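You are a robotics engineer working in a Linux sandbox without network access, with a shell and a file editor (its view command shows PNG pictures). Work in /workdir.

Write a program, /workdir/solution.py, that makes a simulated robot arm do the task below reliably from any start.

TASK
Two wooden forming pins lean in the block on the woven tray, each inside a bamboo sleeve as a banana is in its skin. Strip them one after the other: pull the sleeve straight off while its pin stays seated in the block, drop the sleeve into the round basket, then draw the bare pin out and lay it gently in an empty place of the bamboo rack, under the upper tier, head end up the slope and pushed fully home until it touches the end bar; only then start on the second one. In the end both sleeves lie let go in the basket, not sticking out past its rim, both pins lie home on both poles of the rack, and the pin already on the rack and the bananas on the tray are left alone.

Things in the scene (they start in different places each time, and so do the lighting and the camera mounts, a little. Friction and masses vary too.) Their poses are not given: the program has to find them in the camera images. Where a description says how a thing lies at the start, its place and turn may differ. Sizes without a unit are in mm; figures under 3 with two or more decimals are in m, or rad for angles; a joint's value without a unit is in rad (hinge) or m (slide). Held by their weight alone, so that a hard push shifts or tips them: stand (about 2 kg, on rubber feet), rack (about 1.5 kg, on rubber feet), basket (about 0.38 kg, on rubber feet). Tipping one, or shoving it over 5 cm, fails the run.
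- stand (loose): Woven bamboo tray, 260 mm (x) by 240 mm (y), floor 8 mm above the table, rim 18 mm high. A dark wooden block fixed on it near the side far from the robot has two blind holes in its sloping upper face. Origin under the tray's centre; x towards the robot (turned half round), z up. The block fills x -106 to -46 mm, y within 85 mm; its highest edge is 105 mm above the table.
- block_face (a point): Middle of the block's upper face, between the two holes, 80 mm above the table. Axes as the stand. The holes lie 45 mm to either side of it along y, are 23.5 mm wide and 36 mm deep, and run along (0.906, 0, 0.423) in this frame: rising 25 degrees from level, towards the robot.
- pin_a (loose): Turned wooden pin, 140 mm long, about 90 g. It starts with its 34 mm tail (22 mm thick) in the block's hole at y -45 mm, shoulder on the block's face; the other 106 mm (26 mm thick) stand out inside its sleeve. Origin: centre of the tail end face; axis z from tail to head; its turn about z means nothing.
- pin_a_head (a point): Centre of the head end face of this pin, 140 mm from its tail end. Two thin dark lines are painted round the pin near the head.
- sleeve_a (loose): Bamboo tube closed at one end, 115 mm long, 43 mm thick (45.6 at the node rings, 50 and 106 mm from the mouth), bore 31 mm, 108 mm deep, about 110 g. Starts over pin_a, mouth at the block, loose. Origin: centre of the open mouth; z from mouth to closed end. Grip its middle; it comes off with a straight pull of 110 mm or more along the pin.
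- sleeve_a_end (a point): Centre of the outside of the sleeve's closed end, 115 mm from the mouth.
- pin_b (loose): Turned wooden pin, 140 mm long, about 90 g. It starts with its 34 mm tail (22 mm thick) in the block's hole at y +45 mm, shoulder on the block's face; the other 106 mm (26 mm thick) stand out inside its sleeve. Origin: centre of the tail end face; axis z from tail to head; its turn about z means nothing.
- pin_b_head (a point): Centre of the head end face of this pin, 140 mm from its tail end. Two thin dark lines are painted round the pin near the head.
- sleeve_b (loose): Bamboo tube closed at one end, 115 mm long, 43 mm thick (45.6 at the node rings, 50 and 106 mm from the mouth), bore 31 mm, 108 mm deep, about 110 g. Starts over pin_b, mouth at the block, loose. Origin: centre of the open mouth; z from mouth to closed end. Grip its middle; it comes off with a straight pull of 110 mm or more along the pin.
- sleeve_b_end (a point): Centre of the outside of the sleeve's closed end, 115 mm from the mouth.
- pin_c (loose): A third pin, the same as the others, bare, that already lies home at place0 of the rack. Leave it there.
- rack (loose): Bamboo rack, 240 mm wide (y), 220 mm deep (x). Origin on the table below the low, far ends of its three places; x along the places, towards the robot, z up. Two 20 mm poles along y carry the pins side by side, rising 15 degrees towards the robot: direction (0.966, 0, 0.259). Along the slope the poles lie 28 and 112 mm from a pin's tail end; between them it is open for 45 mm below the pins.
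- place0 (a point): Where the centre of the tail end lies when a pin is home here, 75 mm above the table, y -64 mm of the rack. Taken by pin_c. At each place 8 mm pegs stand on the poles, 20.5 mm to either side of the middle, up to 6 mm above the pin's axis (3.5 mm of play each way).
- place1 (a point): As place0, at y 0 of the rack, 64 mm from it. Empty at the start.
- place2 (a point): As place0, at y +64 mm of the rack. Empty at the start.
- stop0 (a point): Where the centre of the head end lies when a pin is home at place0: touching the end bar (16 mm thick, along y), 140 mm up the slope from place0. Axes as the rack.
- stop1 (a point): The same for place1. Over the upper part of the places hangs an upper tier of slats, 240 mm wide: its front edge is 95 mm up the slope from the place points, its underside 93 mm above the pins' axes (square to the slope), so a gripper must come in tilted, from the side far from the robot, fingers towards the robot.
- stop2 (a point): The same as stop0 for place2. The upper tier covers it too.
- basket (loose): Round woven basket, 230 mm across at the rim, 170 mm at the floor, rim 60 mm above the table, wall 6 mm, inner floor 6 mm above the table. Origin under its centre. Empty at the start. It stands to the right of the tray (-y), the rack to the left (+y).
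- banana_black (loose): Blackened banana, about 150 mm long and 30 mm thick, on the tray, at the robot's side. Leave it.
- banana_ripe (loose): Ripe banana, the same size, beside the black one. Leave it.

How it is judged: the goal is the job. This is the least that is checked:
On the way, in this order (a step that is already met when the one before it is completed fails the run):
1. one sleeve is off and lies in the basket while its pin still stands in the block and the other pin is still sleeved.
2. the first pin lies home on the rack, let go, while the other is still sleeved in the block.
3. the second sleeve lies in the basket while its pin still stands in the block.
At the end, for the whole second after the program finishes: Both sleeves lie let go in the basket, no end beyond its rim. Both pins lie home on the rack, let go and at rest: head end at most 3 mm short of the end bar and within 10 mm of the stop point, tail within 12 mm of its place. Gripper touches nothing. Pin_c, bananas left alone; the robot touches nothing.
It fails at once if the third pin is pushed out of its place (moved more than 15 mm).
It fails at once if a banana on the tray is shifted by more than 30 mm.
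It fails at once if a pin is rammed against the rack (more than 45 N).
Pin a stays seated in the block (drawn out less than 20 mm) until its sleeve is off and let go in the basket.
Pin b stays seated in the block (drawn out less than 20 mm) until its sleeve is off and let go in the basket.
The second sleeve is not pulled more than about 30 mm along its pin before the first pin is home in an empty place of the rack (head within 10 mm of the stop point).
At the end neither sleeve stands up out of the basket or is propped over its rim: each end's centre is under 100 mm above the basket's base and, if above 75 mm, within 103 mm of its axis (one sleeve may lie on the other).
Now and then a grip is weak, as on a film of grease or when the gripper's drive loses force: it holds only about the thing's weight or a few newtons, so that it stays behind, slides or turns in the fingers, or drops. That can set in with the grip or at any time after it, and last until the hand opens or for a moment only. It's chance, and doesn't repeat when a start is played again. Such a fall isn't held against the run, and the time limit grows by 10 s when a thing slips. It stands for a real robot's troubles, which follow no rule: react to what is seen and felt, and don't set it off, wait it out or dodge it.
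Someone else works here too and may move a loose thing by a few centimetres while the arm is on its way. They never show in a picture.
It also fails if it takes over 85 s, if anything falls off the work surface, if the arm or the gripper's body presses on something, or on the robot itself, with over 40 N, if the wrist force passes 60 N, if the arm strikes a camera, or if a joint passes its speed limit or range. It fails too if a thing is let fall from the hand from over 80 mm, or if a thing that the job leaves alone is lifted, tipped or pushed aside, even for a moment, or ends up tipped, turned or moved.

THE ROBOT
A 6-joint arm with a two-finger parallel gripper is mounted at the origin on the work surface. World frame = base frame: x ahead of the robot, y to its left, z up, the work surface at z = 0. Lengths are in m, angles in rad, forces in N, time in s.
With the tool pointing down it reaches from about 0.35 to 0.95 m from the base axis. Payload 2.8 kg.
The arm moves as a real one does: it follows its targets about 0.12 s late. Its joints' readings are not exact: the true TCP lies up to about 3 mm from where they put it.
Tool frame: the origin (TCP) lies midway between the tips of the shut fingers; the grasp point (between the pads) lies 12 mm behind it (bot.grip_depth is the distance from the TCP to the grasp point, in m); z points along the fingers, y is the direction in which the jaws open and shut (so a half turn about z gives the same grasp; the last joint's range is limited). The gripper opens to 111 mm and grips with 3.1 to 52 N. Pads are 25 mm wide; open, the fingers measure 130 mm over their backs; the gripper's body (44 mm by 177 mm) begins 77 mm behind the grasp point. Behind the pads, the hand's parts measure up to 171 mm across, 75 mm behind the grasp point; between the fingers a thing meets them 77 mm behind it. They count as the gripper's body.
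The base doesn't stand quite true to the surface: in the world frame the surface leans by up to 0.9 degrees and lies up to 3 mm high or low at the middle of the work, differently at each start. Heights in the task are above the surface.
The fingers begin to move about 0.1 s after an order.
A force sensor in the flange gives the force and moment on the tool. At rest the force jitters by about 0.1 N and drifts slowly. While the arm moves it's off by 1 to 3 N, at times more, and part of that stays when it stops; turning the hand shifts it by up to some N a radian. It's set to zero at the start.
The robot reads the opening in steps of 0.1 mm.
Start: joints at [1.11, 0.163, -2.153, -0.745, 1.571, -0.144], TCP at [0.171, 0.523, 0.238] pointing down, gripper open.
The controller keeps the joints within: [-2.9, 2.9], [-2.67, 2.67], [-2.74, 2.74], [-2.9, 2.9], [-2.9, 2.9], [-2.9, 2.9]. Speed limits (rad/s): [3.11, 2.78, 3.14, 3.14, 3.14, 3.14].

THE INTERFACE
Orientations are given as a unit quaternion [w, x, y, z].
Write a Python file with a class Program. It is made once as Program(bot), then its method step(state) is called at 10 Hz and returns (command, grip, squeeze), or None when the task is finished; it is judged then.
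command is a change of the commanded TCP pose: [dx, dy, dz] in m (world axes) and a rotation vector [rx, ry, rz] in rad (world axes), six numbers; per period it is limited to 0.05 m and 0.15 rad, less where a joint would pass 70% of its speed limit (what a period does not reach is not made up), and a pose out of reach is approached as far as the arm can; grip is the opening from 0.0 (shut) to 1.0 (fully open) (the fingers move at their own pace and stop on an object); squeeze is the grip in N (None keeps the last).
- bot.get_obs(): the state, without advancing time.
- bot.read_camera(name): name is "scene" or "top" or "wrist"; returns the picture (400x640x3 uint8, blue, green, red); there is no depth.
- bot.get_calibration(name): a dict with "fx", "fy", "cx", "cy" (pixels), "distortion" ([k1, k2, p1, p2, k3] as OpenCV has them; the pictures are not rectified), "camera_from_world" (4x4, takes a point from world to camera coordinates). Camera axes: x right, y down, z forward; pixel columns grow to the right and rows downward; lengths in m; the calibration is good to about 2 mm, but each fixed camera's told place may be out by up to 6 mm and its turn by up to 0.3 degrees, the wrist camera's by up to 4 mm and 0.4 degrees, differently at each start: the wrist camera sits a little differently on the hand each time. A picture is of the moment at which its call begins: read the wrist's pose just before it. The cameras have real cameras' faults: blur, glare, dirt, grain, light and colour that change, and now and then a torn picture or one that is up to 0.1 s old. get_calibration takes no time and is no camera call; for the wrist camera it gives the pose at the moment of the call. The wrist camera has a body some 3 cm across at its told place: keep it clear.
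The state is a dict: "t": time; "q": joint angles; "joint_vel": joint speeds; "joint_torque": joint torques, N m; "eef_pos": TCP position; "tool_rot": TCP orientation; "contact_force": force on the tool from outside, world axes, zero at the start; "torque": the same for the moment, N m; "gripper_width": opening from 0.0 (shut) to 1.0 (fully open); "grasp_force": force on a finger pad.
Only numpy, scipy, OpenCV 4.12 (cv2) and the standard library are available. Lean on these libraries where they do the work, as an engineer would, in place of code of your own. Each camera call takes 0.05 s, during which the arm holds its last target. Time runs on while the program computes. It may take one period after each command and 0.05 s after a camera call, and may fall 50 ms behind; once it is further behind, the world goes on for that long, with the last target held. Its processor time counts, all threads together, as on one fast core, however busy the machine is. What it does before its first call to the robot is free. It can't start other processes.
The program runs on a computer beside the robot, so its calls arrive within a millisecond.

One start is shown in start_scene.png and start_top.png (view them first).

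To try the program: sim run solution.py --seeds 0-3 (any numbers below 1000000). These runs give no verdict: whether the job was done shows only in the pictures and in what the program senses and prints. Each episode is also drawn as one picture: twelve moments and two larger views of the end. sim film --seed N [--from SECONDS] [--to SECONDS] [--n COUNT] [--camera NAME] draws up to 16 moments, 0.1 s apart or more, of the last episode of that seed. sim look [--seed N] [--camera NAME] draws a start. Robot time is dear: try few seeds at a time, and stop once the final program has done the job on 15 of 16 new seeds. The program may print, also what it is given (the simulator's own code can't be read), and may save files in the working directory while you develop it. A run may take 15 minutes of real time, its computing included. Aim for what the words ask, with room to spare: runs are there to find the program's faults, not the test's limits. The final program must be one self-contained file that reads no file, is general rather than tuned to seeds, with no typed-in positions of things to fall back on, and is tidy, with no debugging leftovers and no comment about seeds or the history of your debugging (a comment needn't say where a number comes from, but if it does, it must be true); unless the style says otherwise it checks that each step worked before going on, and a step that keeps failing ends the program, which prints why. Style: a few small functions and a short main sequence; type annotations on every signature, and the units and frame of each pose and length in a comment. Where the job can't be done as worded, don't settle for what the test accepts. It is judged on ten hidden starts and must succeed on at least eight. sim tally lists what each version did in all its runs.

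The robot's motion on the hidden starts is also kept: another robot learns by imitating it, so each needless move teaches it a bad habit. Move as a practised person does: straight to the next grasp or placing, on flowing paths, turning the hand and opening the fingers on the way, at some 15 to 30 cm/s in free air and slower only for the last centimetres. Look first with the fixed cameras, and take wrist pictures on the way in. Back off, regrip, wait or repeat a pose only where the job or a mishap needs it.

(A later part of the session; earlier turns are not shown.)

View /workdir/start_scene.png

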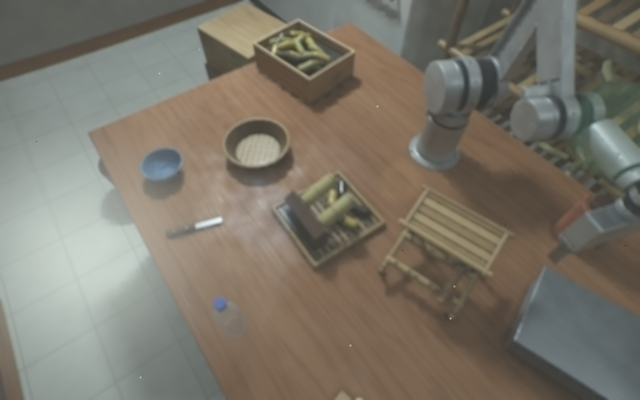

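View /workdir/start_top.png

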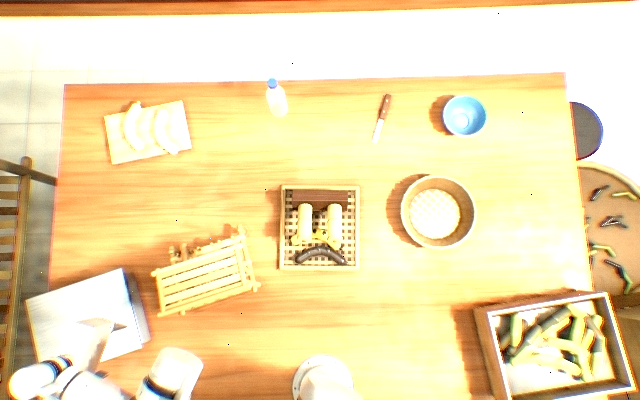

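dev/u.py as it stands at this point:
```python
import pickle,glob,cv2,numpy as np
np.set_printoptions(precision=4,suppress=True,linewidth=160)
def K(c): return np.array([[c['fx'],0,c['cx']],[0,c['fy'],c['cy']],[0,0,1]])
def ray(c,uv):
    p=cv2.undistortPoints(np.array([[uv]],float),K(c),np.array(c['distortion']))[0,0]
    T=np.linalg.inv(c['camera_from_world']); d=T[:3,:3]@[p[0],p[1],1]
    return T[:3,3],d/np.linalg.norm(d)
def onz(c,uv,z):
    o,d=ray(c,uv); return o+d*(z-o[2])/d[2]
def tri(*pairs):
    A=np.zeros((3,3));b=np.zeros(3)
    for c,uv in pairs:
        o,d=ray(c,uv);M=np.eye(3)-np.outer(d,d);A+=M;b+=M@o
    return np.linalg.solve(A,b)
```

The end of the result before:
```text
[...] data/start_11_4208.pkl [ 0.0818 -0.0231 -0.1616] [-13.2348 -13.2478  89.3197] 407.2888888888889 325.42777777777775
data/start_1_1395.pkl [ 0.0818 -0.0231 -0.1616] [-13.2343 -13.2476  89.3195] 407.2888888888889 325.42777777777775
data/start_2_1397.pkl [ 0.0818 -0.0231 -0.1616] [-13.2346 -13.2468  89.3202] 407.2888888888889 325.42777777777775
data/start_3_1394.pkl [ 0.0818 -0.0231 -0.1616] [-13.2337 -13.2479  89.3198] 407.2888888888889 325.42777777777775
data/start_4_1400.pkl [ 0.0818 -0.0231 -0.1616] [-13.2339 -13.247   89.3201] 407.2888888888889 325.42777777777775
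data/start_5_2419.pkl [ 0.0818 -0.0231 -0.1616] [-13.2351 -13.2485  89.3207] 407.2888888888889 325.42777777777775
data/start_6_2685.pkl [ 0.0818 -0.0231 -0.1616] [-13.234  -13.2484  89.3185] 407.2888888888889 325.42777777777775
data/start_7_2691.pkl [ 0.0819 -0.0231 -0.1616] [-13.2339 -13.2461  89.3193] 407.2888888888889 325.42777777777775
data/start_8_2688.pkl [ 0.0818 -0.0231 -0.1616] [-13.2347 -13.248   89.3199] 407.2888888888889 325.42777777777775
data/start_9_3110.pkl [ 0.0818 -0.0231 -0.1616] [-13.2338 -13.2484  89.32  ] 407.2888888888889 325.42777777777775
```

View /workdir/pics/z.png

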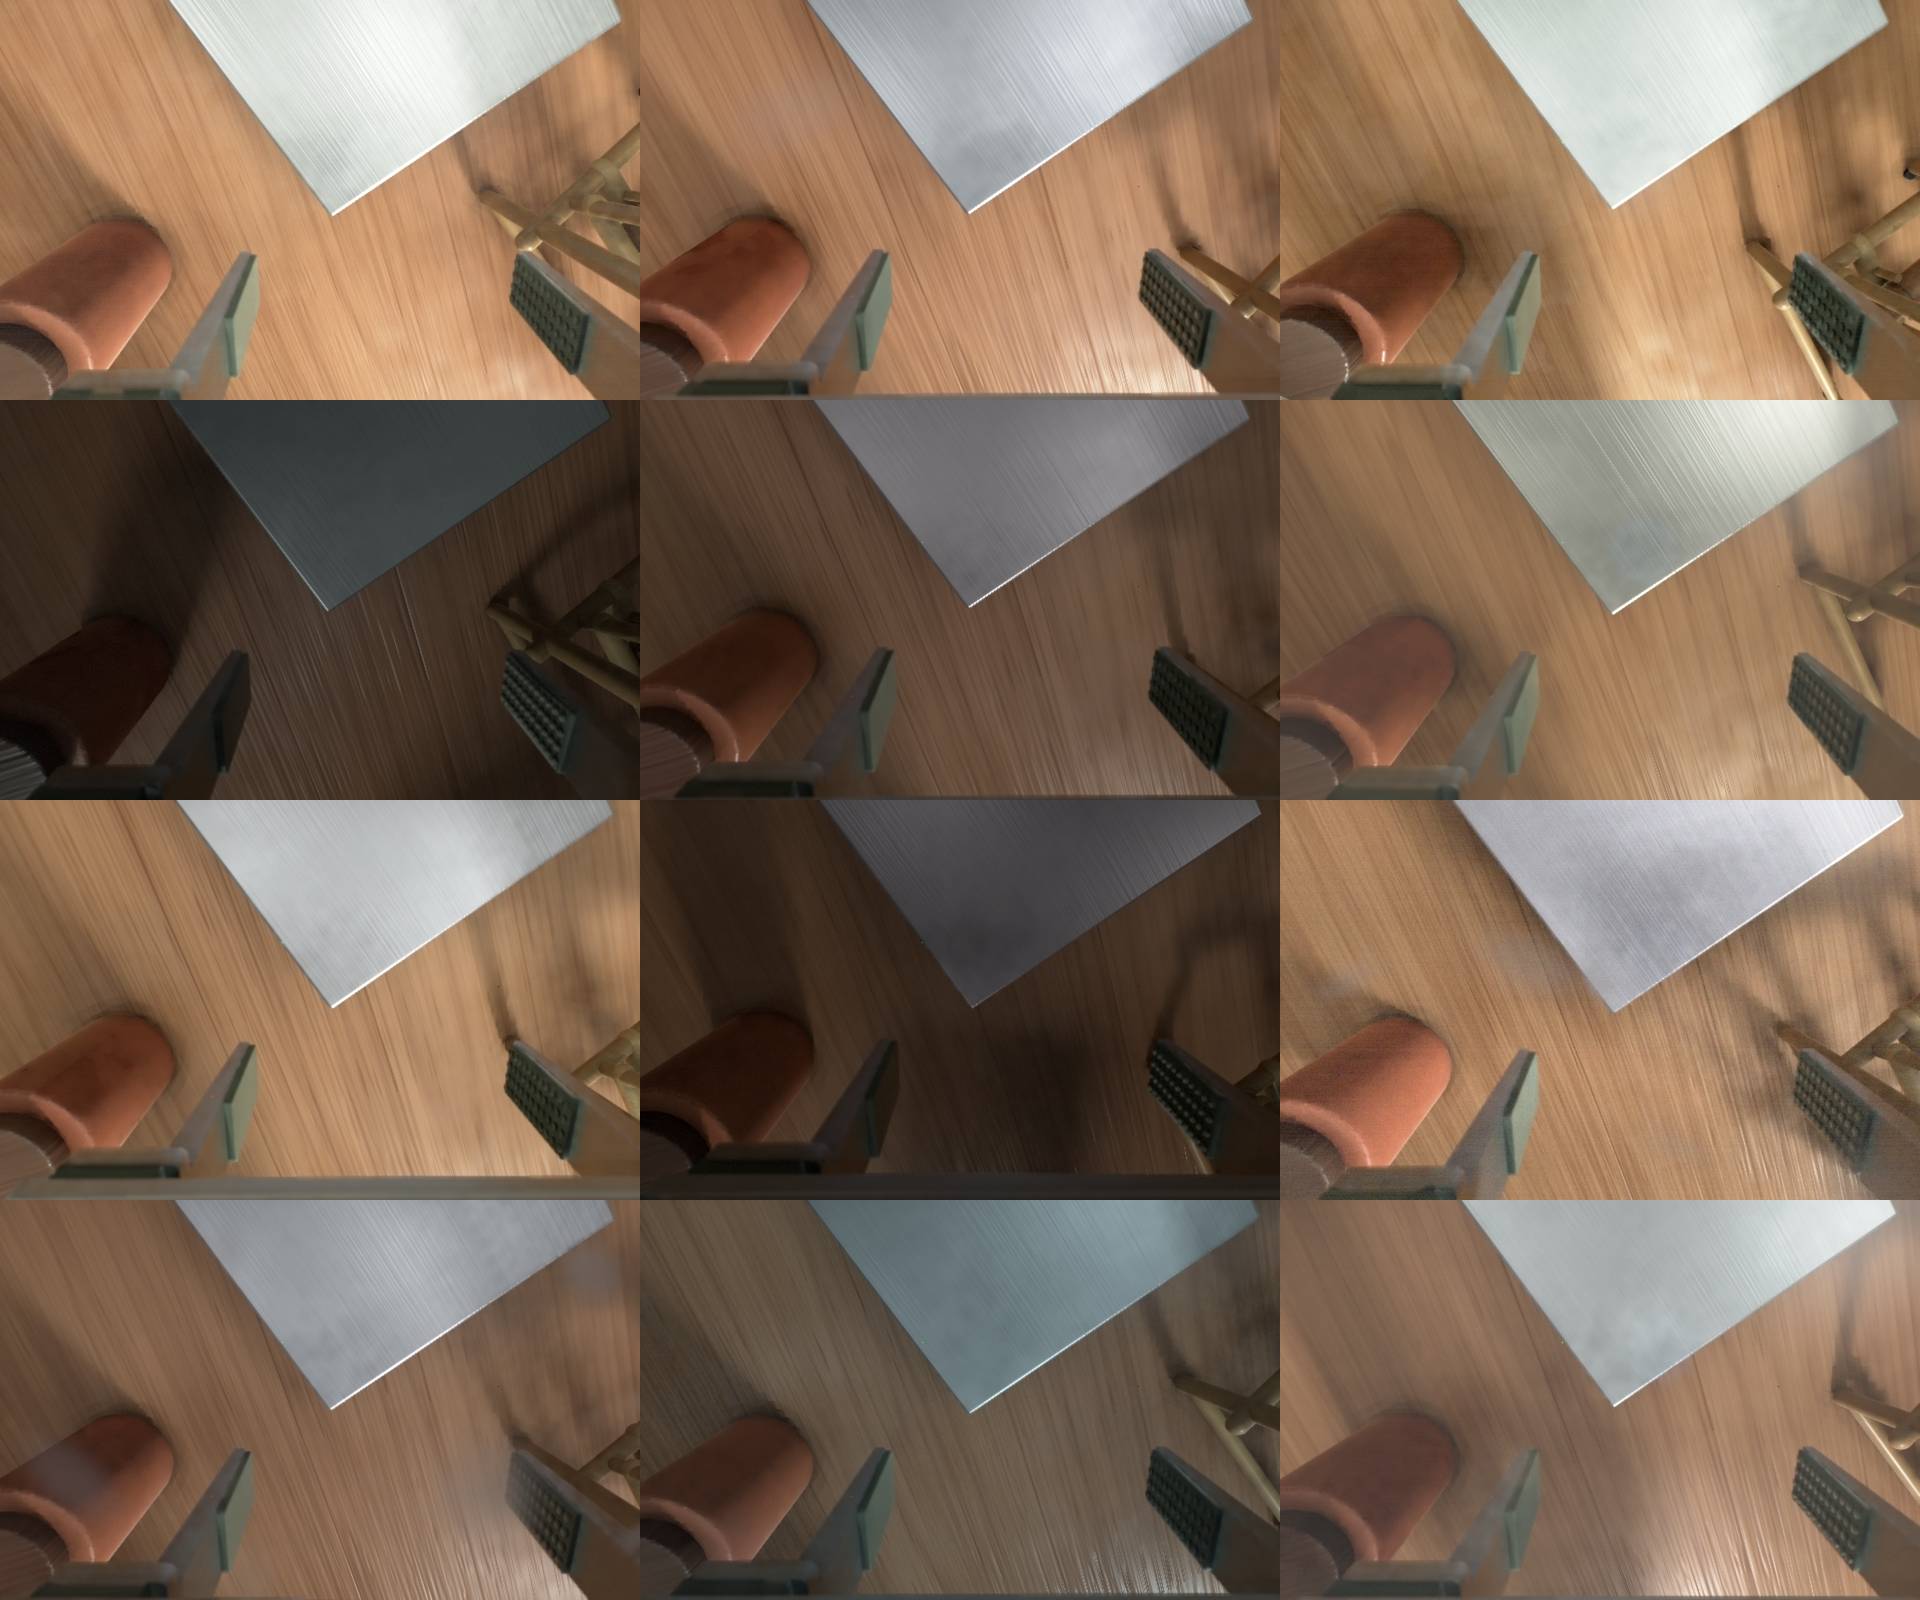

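```bash
cd /workdir; cat > dev/zoom.py <<'E'
from u import *
def zoom(im,x0,y0,x1,y1,f):
    z=cv2.resize(im[y0:y1,x0:x1],None,fx=f,fy=f,interpolation=cv2.INTER_CUBIC)
    for x in range((x0+19)//20*20,x1,20):
        X=int((x-x0+.5)*f); cv2.line(z,(X,0),(X,8),(255,0,0),1); cv2.putText(z,str(x),(X-12,20),0,.4,(255,0,0),1)
        for y in range((y0+19)//20*20,y1,20): cv2.circle(z,(X,int((y-y0+.5)*f)),1,(255,0,0),-1)
    for y in range((y0+19)//20*20,y1,20):
        Y=int((y-y0+.5)*f); cv2.putText(z,str(y),(0,Y+4),0,.4,(255,0,0),1)
    return z
E
cd dev; python3 -c "
from zoom import *
log,pics=pickle.load(open('../data/survey.pkl','rb'))
cv2.imwrite('../pics/z.png',np.vstack([zoom(pics[1][2],140,40,540,340,3),zoom(pics[2][2],140,80,540,400,3)]))
cv2.imwrite('../pics/z2.png',np.vstack([zoom(pics[6][2],100,30,600,400,3),zoom(pics[7][2],100,100,600,400,3)]))
"
```

View /workdir/pics/z.png

View /workdir/pics/z2.png

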